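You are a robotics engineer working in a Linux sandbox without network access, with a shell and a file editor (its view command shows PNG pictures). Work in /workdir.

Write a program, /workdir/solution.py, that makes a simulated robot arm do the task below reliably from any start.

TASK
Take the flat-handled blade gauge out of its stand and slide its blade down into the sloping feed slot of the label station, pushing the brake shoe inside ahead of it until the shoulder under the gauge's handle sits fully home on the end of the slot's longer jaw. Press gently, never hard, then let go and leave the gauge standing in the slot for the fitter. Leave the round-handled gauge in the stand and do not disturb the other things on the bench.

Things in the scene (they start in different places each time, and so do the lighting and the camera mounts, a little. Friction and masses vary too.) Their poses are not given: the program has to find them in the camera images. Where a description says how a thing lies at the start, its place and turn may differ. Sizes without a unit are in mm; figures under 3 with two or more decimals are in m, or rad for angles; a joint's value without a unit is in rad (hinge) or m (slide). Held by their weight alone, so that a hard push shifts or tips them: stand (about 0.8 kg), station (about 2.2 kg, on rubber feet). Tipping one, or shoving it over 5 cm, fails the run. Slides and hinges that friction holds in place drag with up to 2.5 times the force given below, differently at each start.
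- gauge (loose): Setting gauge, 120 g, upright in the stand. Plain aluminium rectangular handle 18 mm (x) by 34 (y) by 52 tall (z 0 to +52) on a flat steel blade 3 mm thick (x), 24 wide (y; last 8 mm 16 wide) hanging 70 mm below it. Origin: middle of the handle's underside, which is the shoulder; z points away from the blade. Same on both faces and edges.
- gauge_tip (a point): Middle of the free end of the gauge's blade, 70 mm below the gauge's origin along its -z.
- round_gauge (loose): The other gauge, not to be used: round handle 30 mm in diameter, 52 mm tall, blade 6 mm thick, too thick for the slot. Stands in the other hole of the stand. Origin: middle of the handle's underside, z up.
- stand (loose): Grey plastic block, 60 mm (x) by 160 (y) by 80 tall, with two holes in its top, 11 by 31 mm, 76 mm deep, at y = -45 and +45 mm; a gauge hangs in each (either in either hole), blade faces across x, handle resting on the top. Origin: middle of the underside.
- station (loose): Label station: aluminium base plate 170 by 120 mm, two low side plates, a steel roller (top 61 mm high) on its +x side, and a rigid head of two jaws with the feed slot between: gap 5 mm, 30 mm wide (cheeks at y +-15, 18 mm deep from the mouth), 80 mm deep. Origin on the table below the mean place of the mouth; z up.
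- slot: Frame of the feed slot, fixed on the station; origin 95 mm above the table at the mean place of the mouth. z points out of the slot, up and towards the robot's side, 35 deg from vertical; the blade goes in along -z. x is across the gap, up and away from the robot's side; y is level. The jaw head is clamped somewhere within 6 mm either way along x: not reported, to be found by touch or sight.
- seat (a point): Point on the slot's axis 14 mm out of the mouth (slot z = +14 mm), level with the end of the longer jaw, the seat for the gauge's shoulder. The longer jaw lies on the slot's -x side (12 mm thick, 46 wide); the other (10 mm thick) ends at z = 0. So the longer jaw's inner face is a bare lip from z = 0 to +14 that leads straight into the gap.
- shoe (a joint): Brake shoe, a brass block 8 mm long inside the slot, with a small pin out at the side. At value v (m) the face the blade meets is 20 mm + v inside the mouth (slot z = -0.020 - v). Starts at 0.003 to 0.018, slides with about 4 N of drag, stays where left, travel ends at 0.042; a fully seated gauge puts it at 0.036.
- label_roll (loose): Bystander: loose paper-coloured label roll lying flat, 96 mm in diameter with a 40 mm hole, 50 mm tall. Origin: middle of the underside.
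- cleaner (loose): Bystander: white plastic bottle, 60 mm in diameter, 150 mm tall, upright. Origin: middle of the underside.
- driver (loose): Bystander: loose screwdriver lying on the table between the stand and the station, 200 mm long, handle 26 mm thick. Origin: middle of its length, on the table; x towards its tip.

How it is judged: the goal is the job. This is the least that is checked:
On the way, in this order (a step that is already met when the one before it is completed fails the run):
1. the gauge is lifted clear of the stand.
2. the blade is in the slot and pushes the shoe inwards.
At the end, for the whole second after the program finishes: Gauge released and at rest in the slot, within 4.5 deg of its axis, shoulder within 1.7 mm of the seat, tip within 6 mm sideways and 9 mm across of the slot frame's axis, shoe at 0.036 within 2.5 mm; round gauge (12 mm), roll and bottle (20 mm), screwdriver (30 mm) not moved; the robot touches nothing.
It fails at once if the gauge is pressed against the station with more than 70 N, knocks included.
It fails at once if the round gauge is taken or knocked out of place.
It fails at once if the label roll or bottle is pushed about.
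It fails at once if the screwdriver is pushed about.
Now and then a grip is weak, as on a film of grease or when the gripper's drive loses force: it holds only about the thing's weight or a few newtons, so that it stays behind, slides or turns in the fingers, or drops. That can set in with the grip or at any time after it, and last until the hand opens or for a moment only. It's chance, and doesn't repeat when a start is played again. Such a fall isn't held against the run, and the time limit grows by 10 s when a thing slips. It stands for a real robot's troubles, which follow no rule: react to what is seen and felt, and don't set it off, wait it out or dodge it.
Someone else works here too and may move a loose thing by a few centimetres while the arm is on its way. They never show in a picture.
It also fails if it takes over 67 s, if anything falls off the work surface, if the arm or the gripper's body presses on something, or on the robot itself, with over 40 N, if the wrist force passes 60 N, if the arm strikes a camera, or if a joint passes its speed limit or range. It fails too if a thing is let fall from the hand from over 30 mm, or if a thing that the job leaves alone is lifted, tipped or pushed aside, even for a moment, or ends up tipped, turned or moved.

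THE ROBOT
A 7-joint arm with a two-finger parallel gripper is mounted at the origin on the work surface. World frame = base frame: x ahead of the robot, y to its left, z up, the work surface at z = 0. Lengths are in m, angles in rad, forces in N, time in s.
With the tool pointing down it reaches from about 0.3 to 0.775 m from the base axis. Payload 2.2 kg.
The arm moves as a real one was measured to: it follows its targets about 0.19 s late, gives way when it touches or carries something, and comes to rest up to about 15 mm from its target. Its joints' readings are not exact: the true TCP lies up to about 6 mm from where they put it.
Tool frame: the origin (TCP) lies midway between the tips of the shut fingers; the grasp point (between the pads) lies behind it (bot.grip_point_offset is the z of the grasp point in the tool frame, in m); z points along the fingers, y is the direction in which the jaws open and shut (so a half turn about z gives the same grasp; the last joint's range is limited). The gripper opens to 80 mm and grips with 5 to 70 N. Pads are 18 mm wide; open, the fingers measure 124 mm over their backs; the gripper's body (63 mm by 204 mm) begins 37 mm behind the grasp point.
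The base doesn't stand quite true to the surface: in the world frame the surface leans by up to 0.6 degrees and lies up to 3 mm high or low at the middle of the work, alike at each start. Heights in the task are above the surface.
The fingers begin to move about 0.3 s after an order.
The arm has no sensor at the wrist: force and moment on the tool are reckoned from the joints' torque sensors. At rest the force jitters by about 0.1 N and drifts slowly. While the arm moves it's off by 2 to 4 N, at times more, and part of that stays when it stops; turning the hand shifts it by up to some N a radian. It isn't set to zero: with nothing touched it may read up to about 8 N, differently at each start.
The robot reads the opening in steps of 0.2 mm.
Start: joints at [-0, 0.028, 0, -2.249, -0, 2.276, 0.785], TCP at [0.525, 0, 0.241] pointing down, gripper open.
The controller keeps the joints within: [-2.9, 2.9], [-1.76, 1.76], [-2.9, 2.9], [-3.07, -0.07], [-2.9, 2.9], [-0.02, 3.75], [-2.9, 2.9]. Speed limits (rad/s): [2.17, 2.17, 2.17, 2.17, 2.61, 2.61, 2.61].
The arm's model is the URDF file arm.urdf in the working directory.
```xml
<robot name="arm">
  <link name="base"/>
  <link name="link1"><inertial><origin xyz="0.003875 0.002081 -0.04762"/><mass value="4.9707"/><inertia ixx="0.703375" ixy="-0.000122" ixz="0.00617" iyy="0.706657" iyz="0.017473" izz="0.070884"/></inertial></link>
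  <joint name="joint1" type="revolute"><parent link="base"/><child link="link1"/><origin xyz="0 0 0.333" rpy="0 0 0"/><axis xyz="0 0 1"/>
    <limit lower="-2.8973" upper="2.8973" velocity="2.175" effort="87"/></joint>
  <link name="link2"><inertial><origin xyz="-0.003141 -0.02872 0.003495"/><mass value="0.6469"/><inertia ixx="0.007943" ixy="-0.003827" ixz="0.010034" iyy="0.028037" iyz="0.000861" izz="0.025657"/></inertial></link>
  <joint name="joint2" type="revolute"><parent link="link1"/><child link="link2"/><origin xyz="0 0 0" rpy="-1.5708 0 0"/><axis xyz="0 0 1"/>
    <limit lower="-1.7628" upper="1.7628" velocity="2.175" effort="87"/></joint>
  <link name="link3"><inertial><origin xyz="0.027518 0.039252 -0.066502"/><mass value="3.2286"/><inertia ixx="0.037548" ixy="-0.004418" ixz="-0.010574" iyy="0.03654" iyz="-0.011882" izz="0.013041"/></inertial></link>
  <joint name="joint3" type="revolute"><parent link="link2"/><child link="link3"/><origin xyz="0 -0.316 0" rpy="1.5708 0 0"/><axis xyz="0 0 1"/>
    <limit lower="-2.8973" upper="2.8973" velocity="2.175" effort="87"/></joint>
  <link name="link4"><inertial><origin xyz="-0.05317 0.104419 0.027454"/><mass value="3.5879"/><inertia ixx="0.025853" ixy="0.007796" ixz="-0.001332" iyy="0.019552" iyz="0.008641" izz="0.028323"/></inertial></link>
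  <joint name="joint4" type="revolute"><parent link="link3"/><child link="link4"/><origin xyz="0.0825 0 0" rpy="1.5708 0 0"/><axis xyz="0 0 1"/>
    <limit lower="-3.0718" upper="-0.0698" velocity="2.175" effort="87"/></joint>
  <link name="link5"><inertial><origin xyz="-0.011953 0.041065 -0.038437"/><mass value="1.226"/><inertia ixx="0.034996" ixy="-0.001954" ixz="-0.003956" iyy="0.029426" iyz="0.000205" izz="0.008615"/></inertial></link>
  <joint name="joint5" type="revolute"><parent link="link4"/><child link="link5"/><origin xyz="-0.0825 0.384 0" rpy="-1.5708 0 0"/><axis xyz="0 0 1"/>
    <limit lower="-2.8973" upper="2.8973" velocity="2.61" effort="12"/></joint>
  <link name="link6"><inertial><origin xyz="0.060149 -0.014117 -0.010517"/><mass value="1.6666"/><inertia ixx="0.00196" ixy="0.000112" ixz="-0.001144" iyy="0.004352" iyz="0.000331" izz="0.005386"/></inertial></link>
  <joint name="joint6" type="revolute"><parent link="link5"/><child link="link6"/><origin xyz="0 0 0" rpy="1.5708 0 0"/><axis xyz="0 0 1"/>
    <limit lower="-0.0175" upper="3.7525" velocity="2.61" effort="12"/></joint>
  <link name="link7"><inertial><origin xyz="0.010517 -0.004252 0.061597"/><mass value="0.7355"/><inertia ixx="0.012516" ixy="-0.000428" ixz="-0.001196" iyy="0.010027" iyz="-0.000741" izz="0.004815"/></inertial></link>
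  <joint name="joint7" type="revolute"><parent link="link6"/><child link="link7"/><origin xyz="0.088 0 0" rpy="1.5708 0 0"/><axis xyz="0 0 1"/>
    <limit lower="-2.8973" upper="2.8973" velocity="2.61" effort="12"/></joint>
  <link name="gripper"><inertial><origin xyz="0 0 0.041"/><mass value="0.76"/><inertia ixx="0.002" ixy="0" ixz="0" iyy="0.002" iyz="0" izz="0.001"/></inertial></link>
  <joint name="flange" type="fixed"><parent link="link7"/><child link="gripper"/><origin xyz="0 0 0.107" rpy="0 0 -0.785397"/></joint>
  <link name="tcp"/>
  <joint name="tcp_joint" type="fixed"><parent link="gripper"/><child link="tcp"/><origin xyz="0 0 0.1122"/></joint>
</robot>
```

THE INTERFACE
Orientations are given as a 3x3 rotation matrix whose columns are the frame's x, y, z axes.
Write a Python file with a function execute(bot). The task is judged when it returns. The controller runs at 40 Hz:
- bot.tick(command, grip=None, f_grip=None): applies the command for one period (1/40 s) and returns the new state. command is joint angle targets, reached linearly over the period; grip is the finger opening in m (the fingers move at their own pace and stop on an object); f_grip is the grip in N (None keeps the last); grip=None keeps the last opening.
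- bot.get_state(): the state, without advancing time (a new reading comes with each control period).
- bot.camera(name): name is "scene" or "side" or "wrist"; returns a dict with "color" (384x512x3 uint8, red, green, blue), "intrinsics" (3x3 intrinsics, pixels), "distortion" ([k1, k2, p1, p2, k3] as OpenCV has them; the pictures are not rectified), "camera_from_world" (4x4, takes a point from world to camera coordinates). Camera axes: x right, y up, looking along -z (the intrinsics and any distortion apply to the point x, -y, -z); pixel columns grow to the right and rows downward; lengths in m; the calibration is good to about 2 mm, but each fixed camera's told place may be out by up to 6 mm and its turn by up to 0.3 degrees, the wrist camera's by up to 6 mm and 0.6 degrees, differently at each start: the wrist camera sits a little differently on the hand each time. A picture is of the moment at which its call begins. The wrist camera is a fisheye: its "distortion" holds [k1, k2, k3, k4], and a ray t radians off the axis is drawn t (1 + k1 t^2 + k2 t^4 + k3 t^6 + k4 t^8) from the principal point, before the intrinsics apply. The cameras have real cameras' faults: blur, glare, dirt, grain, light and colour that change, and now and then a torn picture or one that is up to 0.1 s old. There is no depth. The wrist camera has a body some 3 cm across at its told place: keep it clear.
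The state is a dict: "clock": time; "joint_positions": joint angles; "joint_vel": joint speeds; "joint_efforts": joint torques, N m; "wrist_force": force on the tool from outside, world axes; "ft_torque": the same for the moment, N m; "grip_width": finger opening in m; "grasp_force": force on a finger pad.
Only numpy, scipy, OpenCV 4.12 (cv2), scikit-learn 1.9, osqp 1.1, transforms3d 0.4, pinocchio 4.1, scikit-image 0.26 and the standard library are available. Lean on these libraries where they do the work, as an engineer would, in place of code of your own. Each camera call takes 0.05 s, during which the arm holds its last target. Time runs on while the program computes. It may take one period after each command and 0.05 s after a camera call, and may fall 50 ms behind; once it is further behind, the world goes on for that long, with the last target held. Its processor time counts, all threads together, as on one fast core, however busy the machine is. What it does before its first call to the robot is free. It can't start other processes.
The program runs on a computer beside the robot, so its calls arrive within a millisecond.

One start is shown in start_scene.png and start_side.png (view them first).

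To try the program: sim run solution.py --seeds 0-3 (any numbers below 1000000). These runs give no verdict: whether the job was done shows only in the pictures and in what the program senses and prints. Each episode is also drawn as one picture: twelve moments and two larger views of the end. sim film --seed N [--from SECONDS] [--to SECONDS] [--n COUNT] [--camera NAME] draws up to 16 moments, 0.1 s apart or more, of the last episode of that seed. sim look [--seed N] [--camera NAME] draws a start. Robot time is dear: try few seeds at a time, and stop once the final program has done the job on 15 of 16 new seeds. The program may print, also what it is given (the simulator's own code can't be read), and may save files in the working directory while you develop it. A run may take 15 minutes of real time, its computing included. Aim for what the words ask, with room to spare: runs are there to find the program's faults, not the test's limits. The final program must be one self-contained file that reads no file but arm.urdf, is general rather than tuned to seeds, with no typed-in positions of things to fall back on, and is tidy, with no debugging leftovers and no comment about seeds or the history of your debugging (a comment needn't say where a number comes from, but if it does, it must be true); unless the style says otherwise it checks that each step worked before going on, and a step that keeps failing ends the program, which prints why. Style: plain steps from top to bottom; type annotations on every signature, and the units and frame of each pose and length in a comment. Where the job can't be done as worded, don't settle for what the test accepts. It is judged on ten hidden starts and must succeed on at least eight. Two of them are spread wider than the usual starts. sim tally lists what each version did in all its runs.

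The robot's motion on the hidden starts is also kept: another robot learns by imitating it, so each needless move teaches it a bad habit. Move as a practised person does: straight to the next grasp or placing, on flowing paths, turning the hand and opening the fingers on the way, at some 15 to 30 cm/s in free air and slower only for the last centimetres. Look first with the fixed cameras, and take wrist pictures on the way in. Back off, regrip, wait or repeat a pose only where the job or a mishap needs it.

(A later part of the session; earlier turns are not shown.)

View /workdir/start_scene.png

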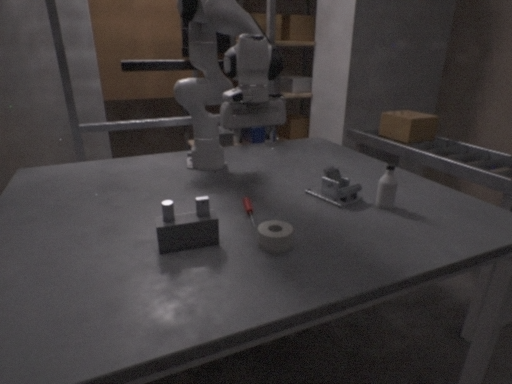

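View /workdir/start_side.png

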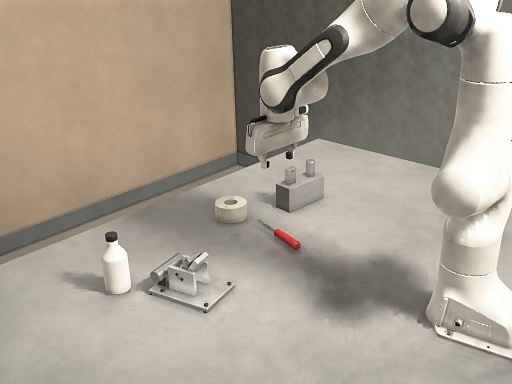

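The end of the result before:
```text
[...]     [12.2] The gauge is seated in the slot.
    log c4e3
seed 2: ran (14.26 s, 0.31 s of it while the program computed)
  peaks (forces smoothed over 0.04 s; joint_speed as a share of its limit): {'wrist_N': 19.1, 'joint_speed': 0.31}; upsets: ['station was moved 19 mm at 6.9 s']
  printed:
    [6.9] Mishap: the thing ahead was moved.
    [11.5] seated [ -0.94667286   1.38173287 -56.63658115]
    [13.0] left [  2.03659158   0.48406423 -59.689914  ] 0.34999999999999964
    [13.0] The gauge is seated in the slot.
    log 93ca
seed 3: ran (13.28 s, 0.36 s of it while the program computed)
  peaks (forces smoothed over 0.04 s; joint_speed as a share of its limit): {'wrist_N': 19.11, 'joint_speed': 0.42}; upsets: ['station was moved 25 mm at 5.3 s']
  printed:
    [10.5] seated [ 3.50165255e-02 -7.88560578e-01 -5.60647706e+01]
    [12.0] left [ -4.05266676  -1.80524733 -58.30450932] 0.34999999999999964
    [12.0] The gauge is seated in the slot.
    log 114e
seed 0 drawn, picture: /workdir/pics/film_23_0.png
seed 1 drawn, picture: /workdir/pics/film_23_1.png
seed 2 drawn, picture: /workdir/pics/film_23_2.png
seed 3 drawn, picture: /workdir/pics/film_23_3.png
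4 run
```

```bash
cd /workdir; python3 dev/show.py 6a3c
```

View /workdir/pics/film_23_2.png

View /workdir/pics/m.png

View /workdir/pics/p.png

```text
0.00 
0.30 | STANDS_NEAR[1] 0.56 [586.  -88.    2.4] [-0.4 -0.2 11.2] | GAUGE 0.40 [576.7 -43.3  82. ] [-0.4 -0.2  9.5] in tool [  52.7  -43.4 -157.7] [-0.4 -0.4  9.5]
0.92 | STANDS_NEAR[1] 0.61 [585.6 -88.3   1.4] [-0.3 -0.2 11.4] | GAUGE 0.45 [576.7 -43.6  81. ] [-0.3 -0.2  9.6] in tool [  55.5  -42.  -150.3] [-0.6 -2.2  8.9]
1.19 | STANDS_NEAR[1] 0.54 [584.9 -90.2   0.8] [-0.6 -0.4 11.2] | GAUGE 0.56 [575.6 -45.3  80.3] [-0.5 -0.4 10.7] in tool [  42.   -21.9 -114.9] [ -1.3 -10.6   5.4]
1.47 | STANDS_NEAR[1] 0.54 [584.2 -90.4   2. ] [-0.4 -0.3 11.3] | GAUGE 0.47 [574.3 -46.   81.4] [-0.4 -0.2 10.9] in tool [ 27.1  -2.7 -87.3] [ -0.6 -17.5   1.7]
1.74 | STANDS_NEAR[1] 0.52 [584.2 -89.8   2. ] [-0.2 -0.2 11.3] | GAUGE 0.36 [574.  -46.   81.4] [-0.2 -0.1 11.7] in tool [ 22.9  -1.7 -70.5] [ -0.3 -17.8   1.9]
2.02 | STANDS_NEAR[1] 0.50 [584.3 -89.6   1.8] [-0.4  0.  11.4] | GAUGE 0.43 [574.  -45.3  81.5] [-0.4  0.1 12.9] in tool [ 18.3  -1.8 -50.7] [ -0.9 -17.5   2.9]
2.22 | STANDS_NEAR[1] 0.49 [584.3 -89.5   1.2] [-0.3 -0.7 11.4] | GAUGE 0.30 [573.2 -45.9  80.8] [-0.2 -0.7 13.1] in tool [ 12.8  -1.9 -37.2] [ -0.6 -18.4   2.4]
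3.32 | GAUGE 0.49 [572.3 -46.9 100.2] [-0.3 -0.  12.8] in tool [  7.5  -0.4 -18.5] [  0.2 -18.3  -0. ]
3.59 | GAUGE 0.64 [572.7 -47.3 158.7] [ 0.1 -1.1 12.8] in tool [  7.9  -0.2 -18. ] [  0.6 -19.1  -0.1]
3.89 | GAUGE 0.72 [571.2 -43.4 207.6] [ 0.4 -1.2 12.5] in tool [  7.9  -0.2 -17.8] [  0.8 -19.   -0.1]
4.17 | GAUGE 0.68 [555.4   1.9 216.1] [ 0.4 -6.2  7.5] in tool [  8.1  -0.1 -17.4] [  0.9 -18.8  -0.2]
4.47 | GAUGE 0.71 [527.6  64.6 211.6] [  0.3 -13.7   0.4] in tool [  8.1  -0.2 -17.3] [  0.9 -18.7  -0.2]| STATION_NEAR 0.48 [539.1 197.4   2.7] [  0.   -0.  -17.1] h1.1
4.75 | GAUGE 0.72 [507.3 114.3 208.1] [  0.3 -20.1  -5.6] in tool [  8.1  -0.2 -17.3] [  0.9 -18.7  -0.2]| STATION_NEAR 0.45 [542.3 198.8   5.1] [  0.2  -0.2 -17. ] h1.5
5.03 | GAUGE 0.71 [488.2 172.3 203.2] [  0.  -28.3 -12.1] in tool [  7.9  -0.2 -17.6] [  0.9 -18.8  -0.2]| STATION_NEAR 0.55 [545.1 200.6   6.2] [  0.1  -0.6 -17. ] h1.7
5.32 | GAUGE 0.70 [471.5 223.5 201.1] [  0.3 -35.2 -16.9] in tool [  7.8  -0.2 -17.9] [  0.9 -18.9  -0.3]| STATION_NEAR 0.56 [547.6 200.5   4.9] [  0.   -0.7 -17.3] h1.9
5.60 | GAUGE 0.70 [485.6 214.6 191.2] [  0.  -35.5 -17.7] in tool [  7.7  -0.2 -17.9] [  0.9 -18.9  -0.3]| STATION_NEAR 0.56 [546.9 200.2   4.9] [ -0.2  -0.6 -17.2] h2.1
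5.90 | GAUGE 0.66 [492.5 216.2 180.1] [ -0.1 -35.7 -16.9] in tool [  7.8  -0.2 -18. ] [  1.  -19.2  -0.3]| STATION_NEAR 0.57 [546.8 200.2   4.6] [ -0.1  -0.6 -17.1] h1.9
6.17 | GAUGE 0.65 [499.1 215.5 173.4] [ -0.4 -35.6 -16.8] in tool [  7.7  -0.2 -18. ] [  0.9 -19.   -0.4]| STATION_NEAR 0.55 [546.7 200.1   4.9] [ -0.1  -0.8 -17.1] h2.2
6.45 | GAUGE 0.64 [501.7 214.1 166.8] [ -0.2 -35.3 -17. ] in tool [  7.7  -0.2 -18. ] [  0.9 -19.   -0.4]| STATION_NEAR 0.56 [546.6 200.    4.3] [ -0.1  -0.8 -17.1] h2.2
6.72 | GAUGE 0.64 [502.5 214.1 162.1] [ -0.2 -35.7 -16.9] in tool [  7.8  -0.2 -18. ] [  0.9 -19.1  -0.4]| STATION_NEAR 0.53 [546.5 200.1   4.7] [ -0.1  -0.8 -17.1] h2.2
7.03 | GAUGE 0.65 [504.7 213.2 156.6] [ -0.1 -36.2 -17. ] in tool [  7.9  -0.2 -18. ] [  1.  -19.3  -0.4]| STATION_NEAR 0.55 [546.2 200.1   4.6] [ -0.1  -0.7 -17.1] h2.0
7.30 | GAUGE 0.68 [509.1 211.3 149.8] [ -0.1 -36.  -17. ] in tool [  7.8  -0.2 -18. ] [  1.  -19.3  -0.5]
7.58 | GAUGE 0.68 [513.5 210.6 143.8] [ -0.  -35.5 -17.2] in tool [  7.7  -0.3 -18. ] [  1.  -19.1  -0.5]
7.85 | GAUGE 0.66 [519.1 208.  136.2] [ -0.1 -35.4 -17.1] in tool [  7.7  -0.3 -18. ] [  1.  -19.   -0.5]
8.12 | GAUGE 0.64 [524.8 206.5 128.6] [ -0.1 -35.5 -17.1] in tool [  7.6  -0.3 -18.1] [  0.9 -19.   -0.5]
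9.57 | GAUGE 0.66 [537.5 204.8 110.3] [ -0.1 -35.4 -16.9] in tool [  7.5  -0.2 -18. ] [  1.  -18.6  -0.5]| STATION_NEAR 0.55 [545.5 199.2   4.3] [  0.   -0.9 -17. ] h1.9
10.70 | STATION_NEAR 0.53 [546.2 199.9   4.5] [ -0.   -0.9 -17.1] h2.0| GAUGE 0.36 [540.  203.5 109.6] [ -2.  -38.1 -16.1] in tool [ 22.4  -0.5 -58. ] [ -0.7 -21.3   0.1]
```

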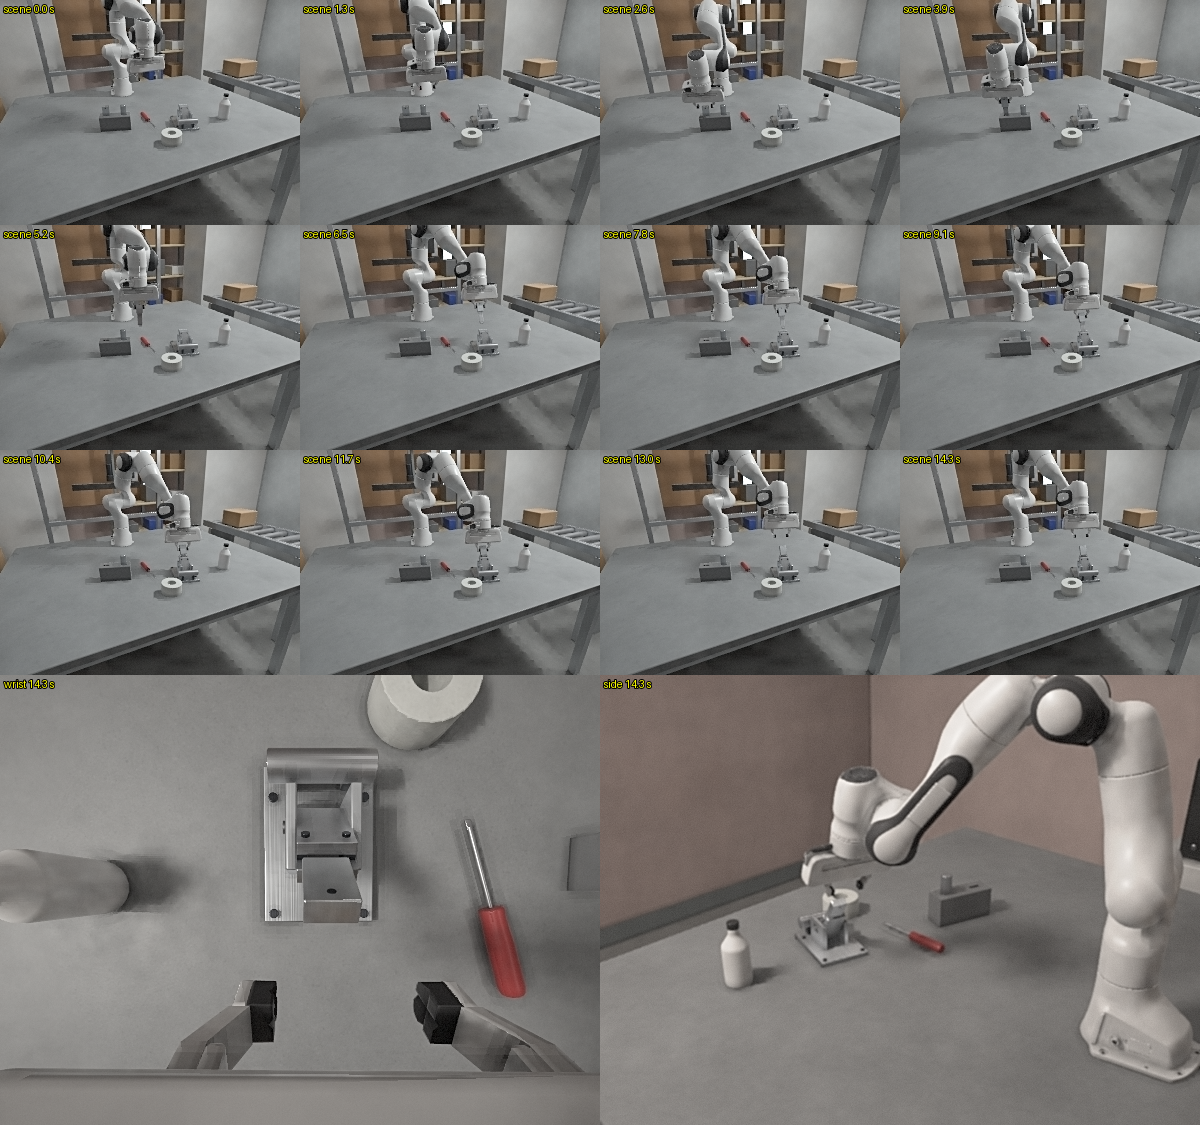

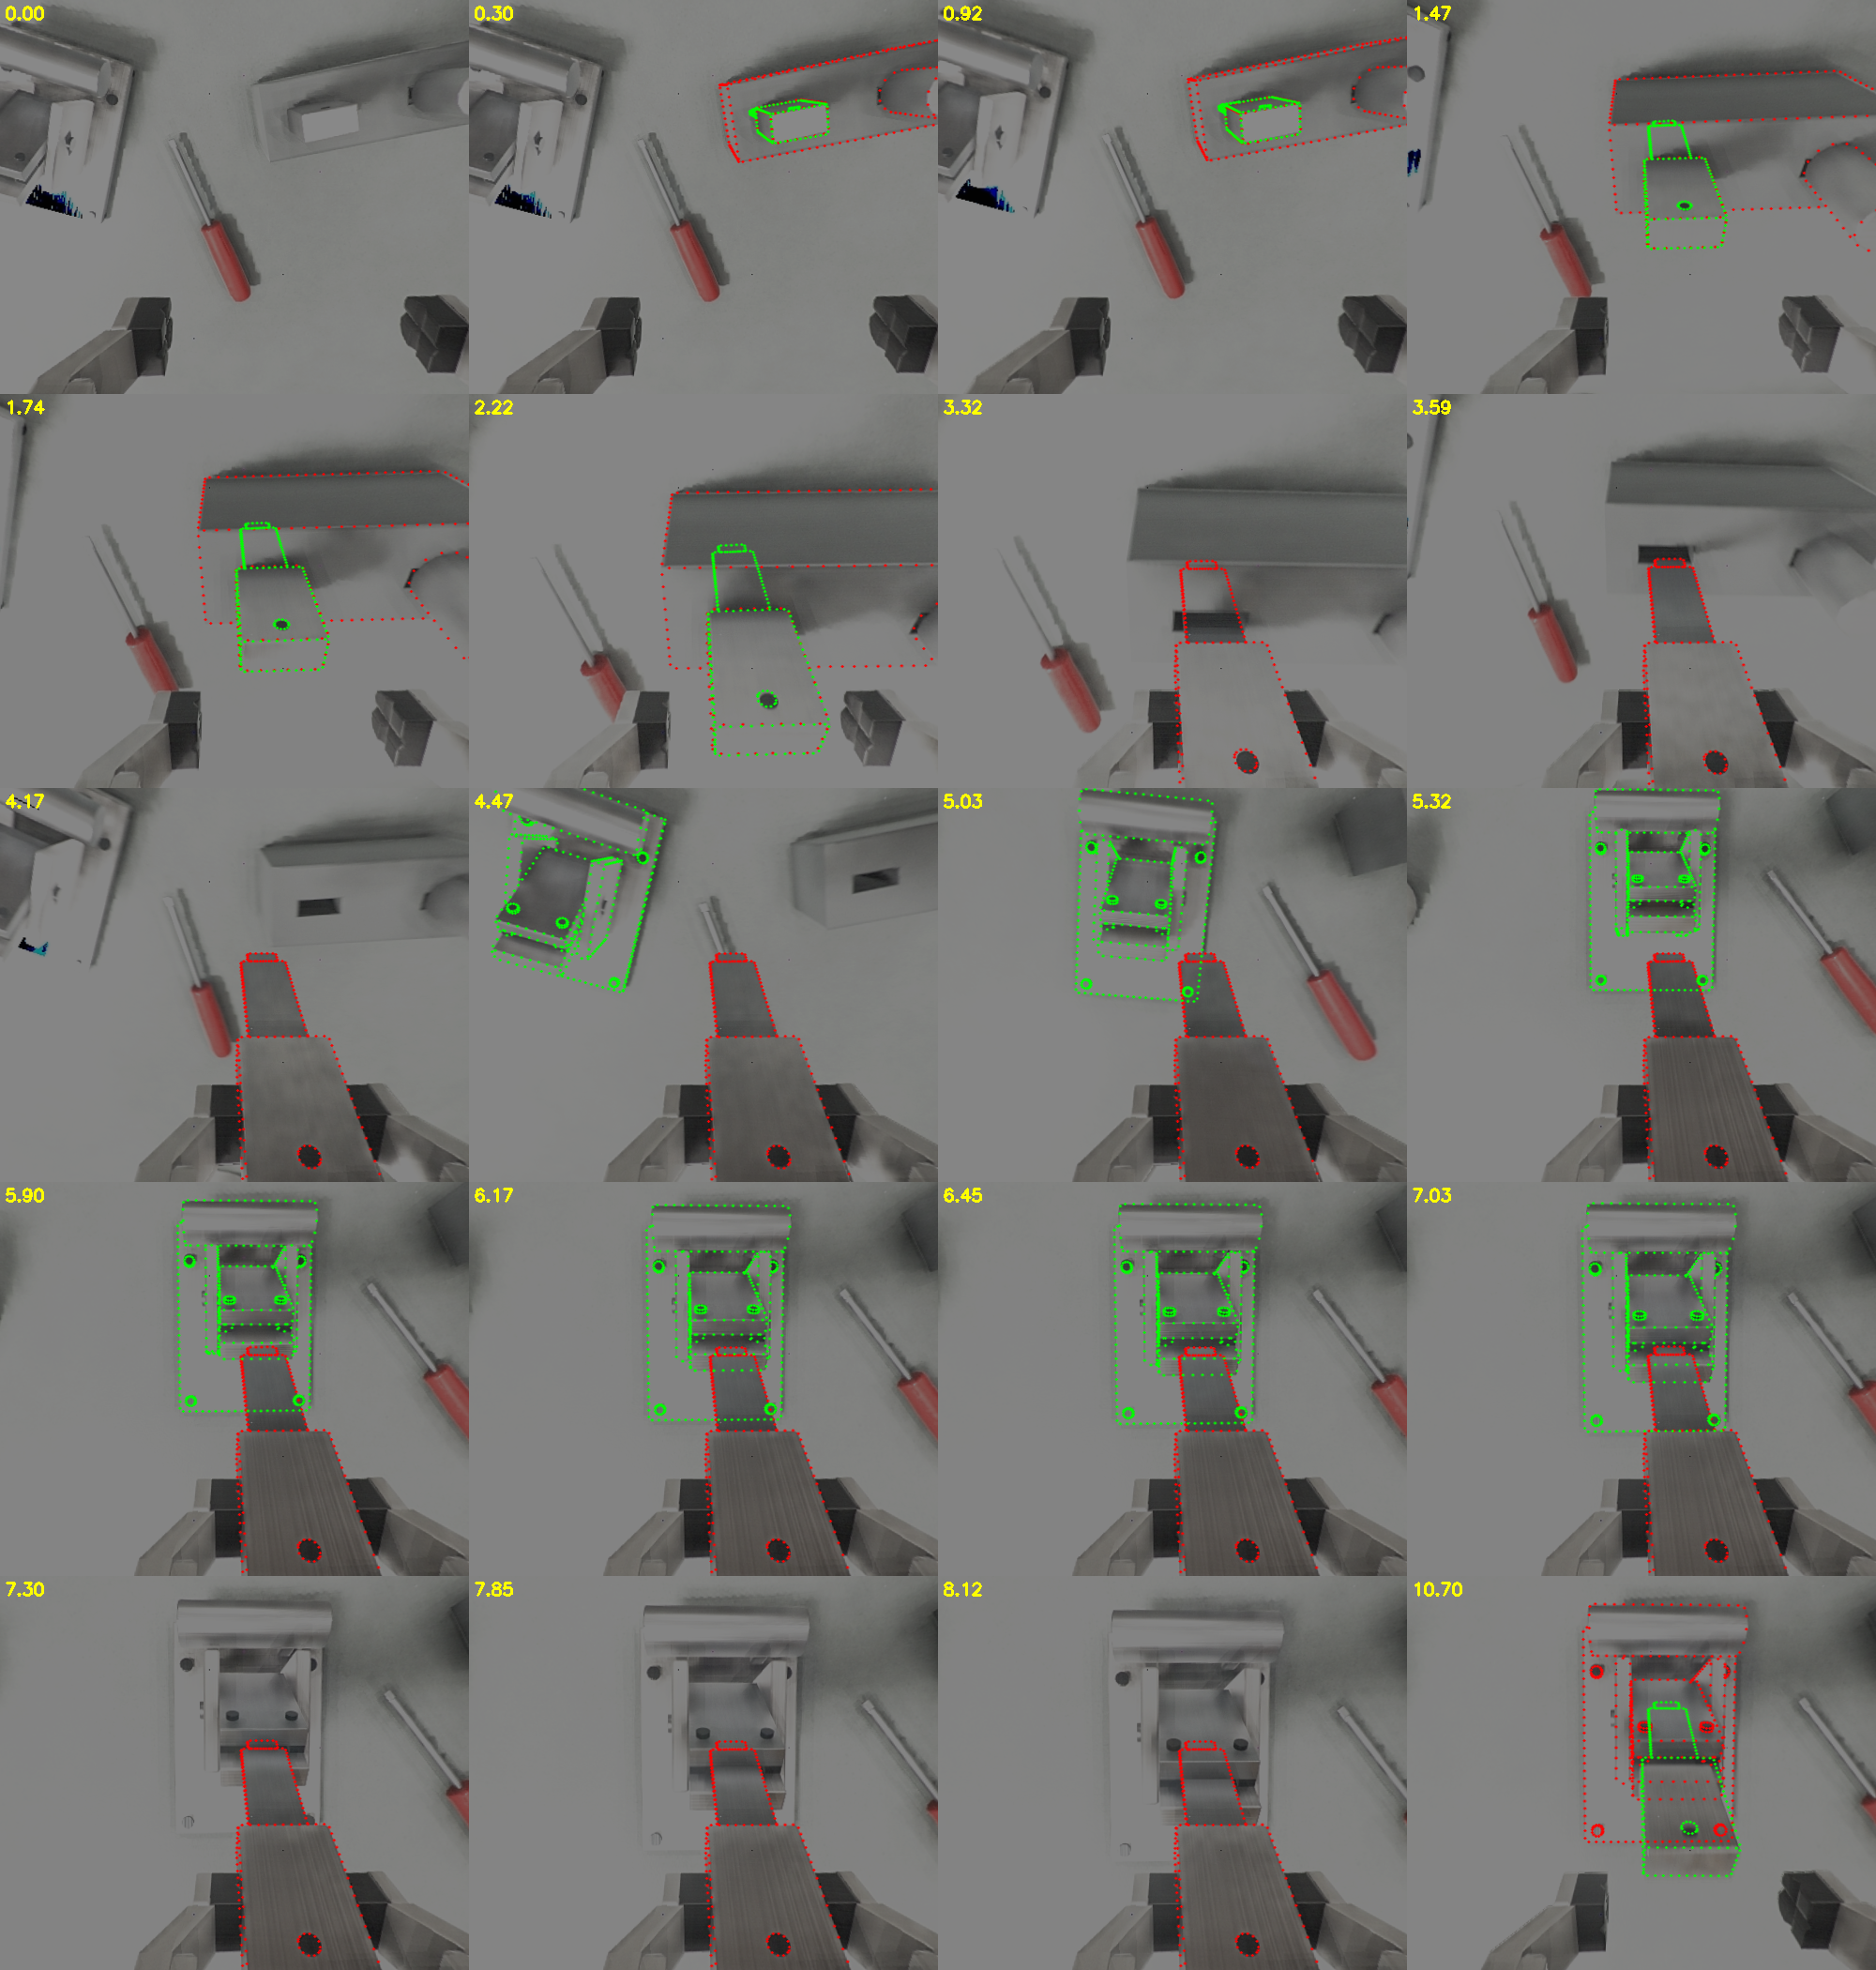

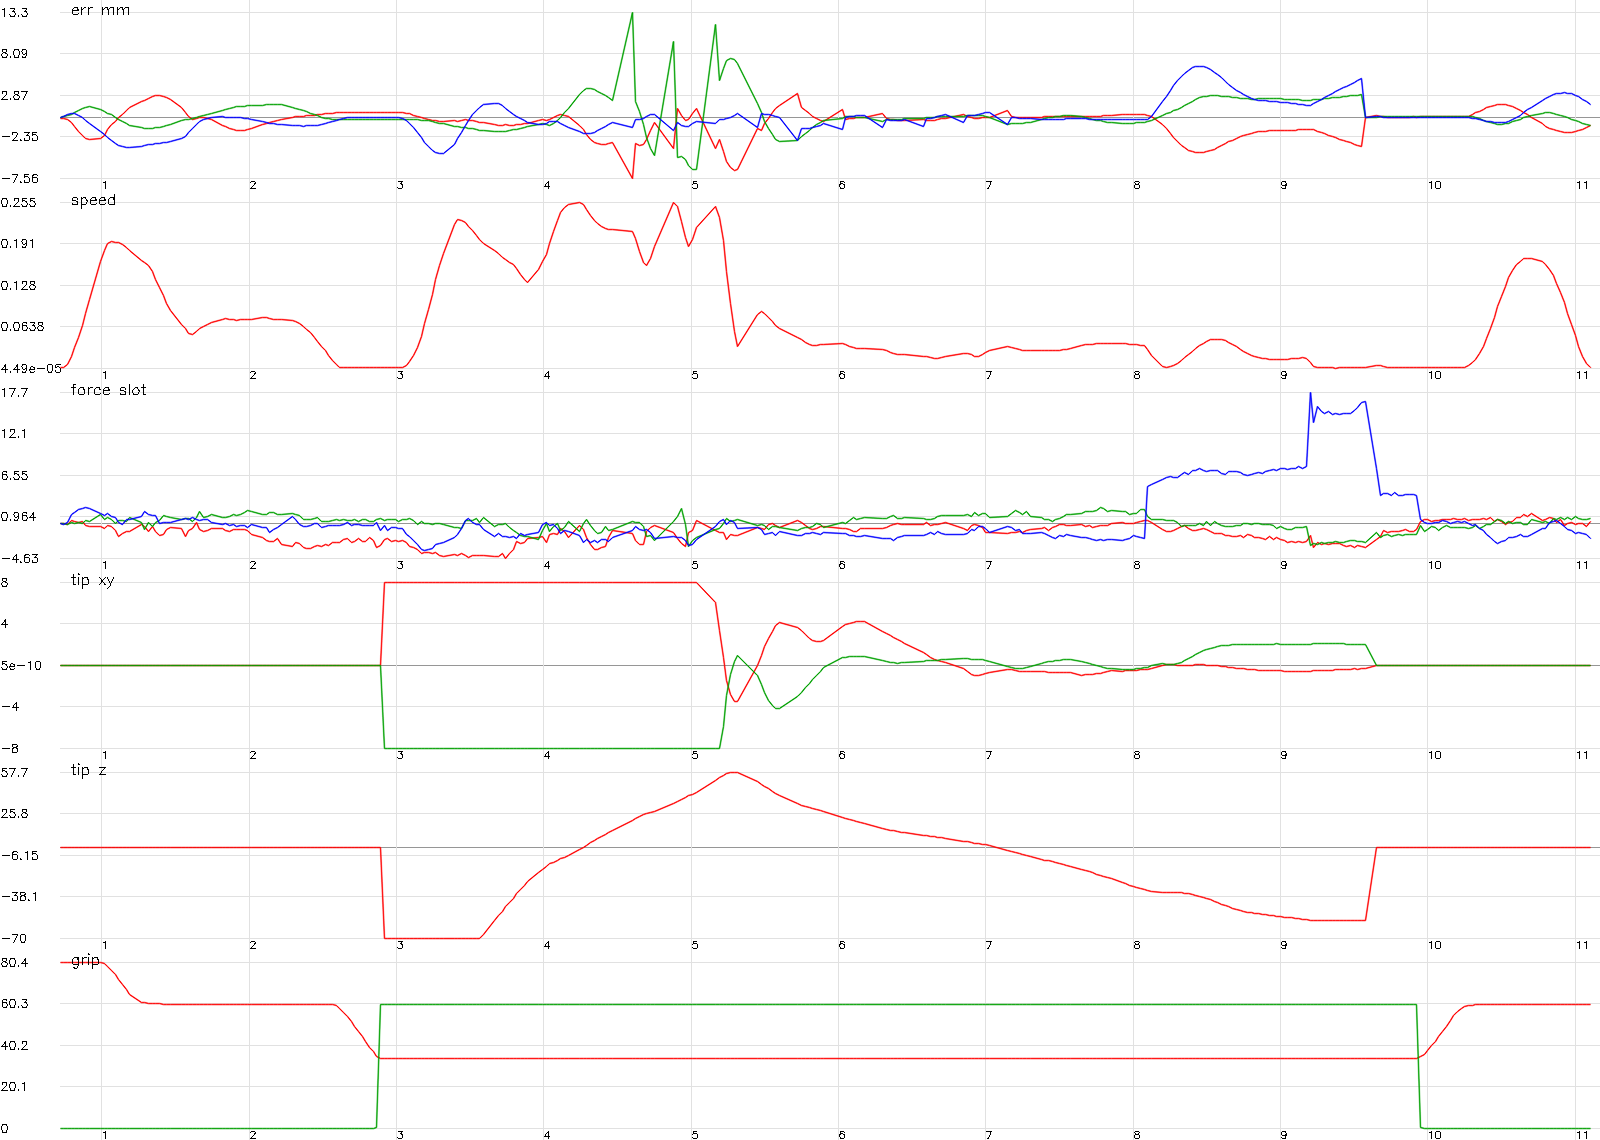

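```bash
cd /workdir; python3 dev/show.py 114e 5.1 9.5 | cut -c1-130
```

View /workdir/pics/m.png

View /workdir/pics/p.png

```text
5.16 | GAUGE 0.64 [549.2 -64.5 207.5] [  0.2 -18.2  -3.9] in tool [  7.9  -0.2 -18.8] [  0.4 -18.5   0. ]
5.46 | GAUGE 0.63 [ 540.9 -130.7  205.4] [  0.2 -23.1  -2. ] in tool [  7.9  -0.2 -18.8] [  0.4 -18.5   0. ]
5.73 | GAUGE 0.64 [ 533.  -192.3  203.5] [  0.2 -27.6  -0.2] in tool [  7.9  -0.2 -18.8] [  0.4 -18.5   0. ]| STATION_NEAR 0.50 [ 
6.01 | GAUGE 0.54 [ 520.6 -250.6  198.2] [  0.1 -29.3   2.1] in tool [  5.9  -0.2 -20.6] [  0.4 -15.7   0. ]| STATION_NEAR 0.49 [ 
6.28 | GAUGE 0.58 [ 503.1 -271.3  194.2] [ -0.4 -32.1   5.2] in tool [  6.   -0.1 -20.4] [  0.4 -15.4   0. ]| STATION_NEAR 0.63 [ 
6.58 | GAUGE 0.55 [ 514.1 -266.2  182.4] [ -0.3 -33.4   5.2] in tool [  6.1  -0.1 -20.3] [  0.4 -15.4  -0. ]| STATION_NEAR 0.61 [ 
6.86 | GAUGE 0.53 [ 518.9 -266.7  172.6] [ -0.9 -34.7   5.9] in tool [  6.1  -0.1 -20.3] [  0.4 -15.4  -0. ]| STATION_NEAR 0.62 [ 
7.13 | GAUGE 0.51 [ 523.1 -266.3  167.5] [ -1.1 -34.9   6.1] in tool [  6.1  -0.1 -20.2] [  0.4 -15.3  -0. ]| STATION_NEAR 0.62 [ 
7.41 | GAUGE 0.55 [ 525.5 -266.5  161.5] [ -1.  -35.    6.1] in tool [  6.2  -0.1 -20.2] [  0.4 -15.4  -0. ]| STATION_NEAR 0.58 [ 
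7.71 | GAUGE 0.51 [ 526.7 -266.6  156.6] [ -1.2 -35.1   6.1] in tool [  6.1  -0.1 -20.3] [  0.5 -15.4  -0. ]| STATION_NEAR 0.58 [ 
7.98 | GAUGE 0.54 [ 531.1 -266.1  150.7] [ -1.1 -35.1   6.1] in tool [  6.1  -0.1 -20.3] [  0.5 -15.5  -0. ]| STATION_NEAR 0.56 [ 
8.26 | GAUGE 0.53 [ 535.7 -265.8  144. ] [ -1.  -35.1   6.2] in tool [  6.1  -0.1 -20.3] [  0.5 -15.4  -0. ]
8.53 | GAUGE 0.46 [ 540.1 -265.3  137.6] [ -1.1 -35.1   6.2] in tool [  6.   -0.1 -20.3] [  0.4 -15.3  -0. ]
8.81 | GAUGE 0.46 [ 546.  -264.6  129.3] [ -1.1 -35.    6.2] in tool [  6.   -0.1 -20.3] [  0.4 -15.2  -0. ]
9.08 | GAUGE 0.48 [ 547.4 -264.9  127.5] [ -0.9 -34.9   6.2] in tool [  5.8  -0.1 -20.2] [  0.4 -14.9  -0. ]
```

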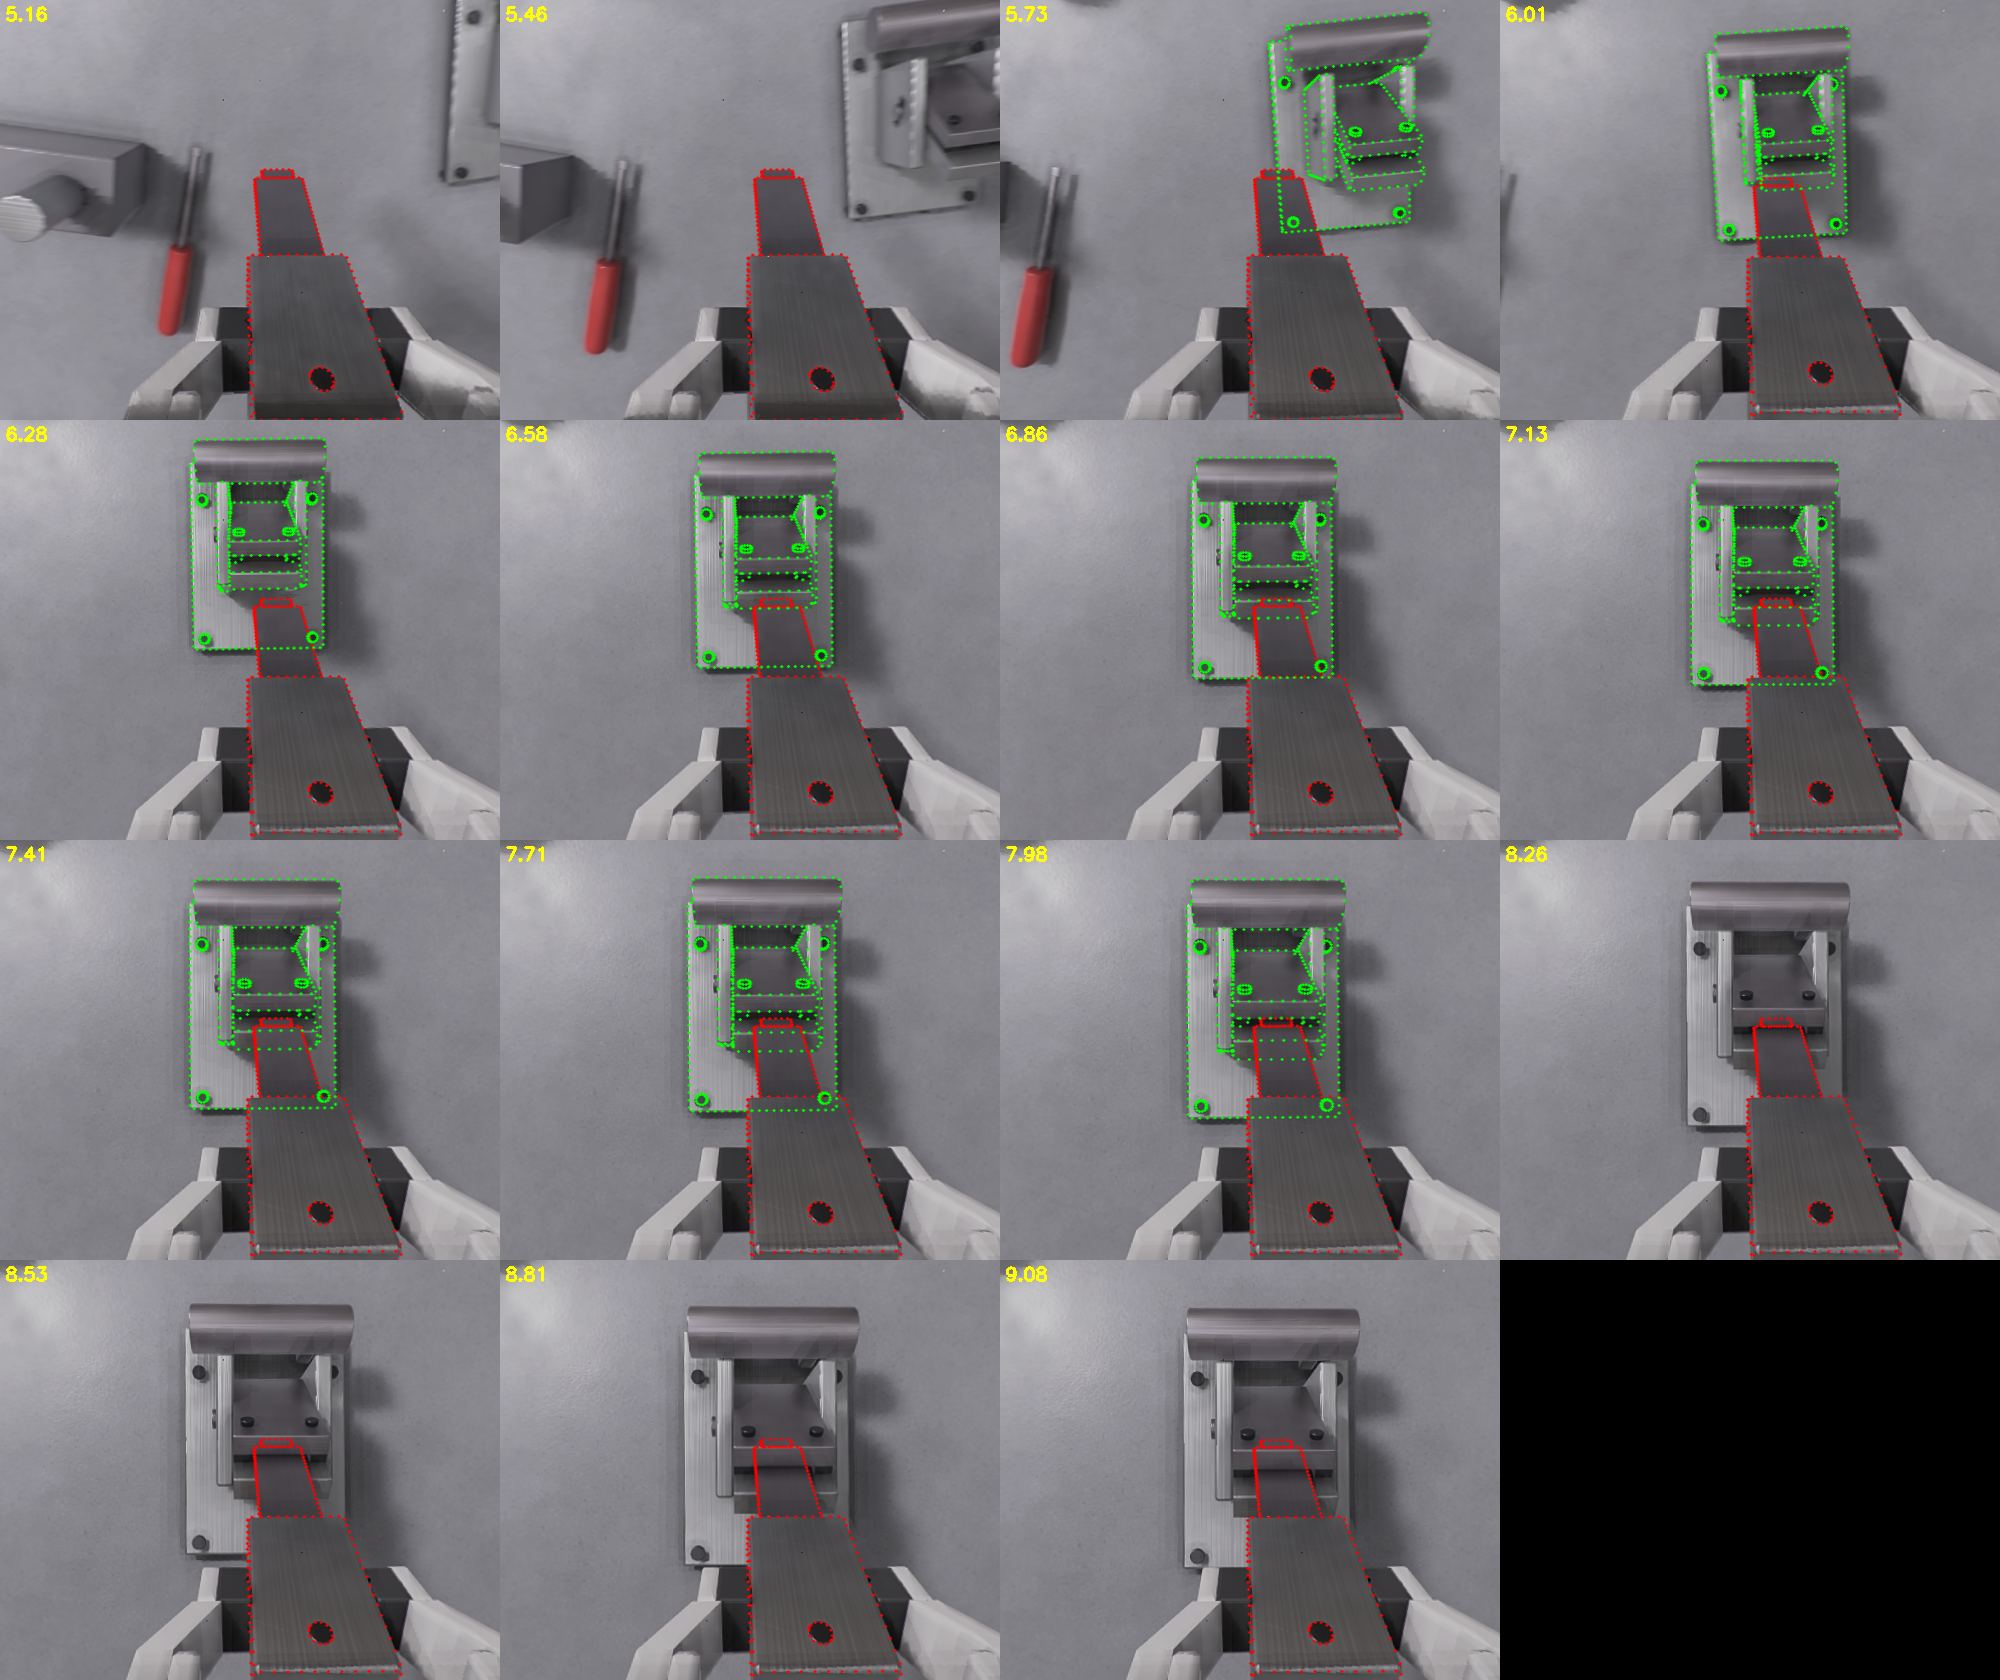

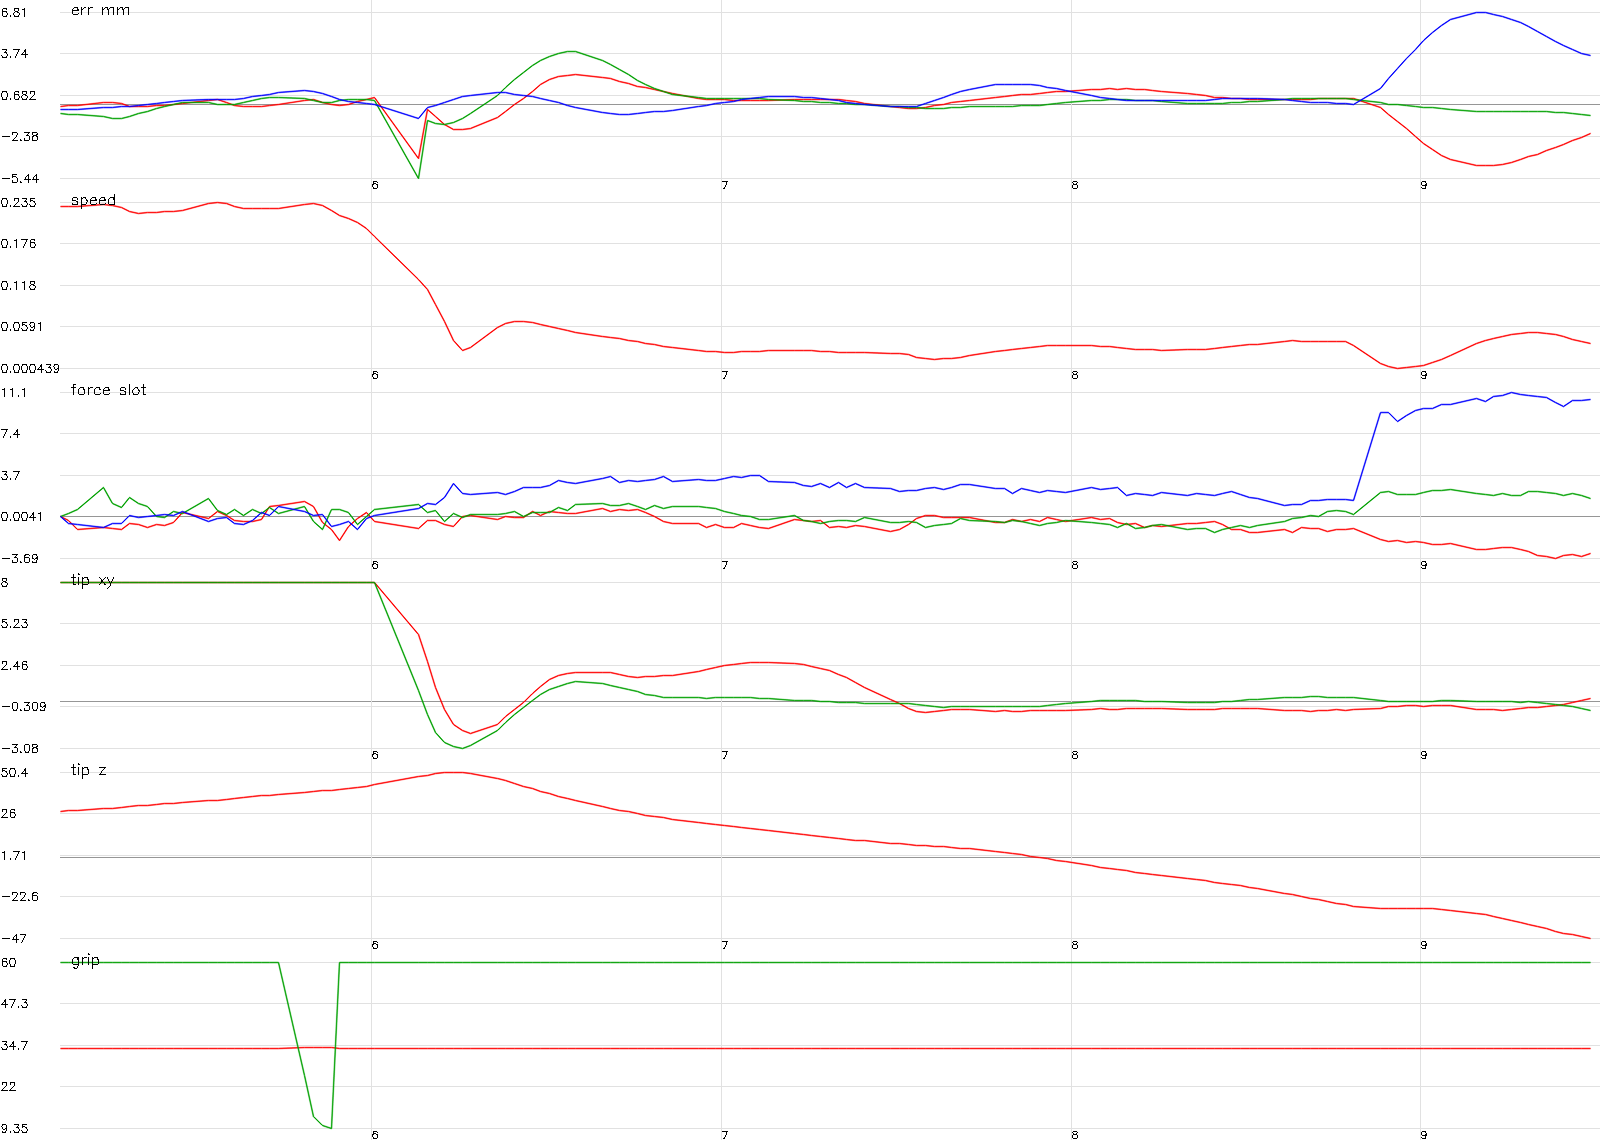

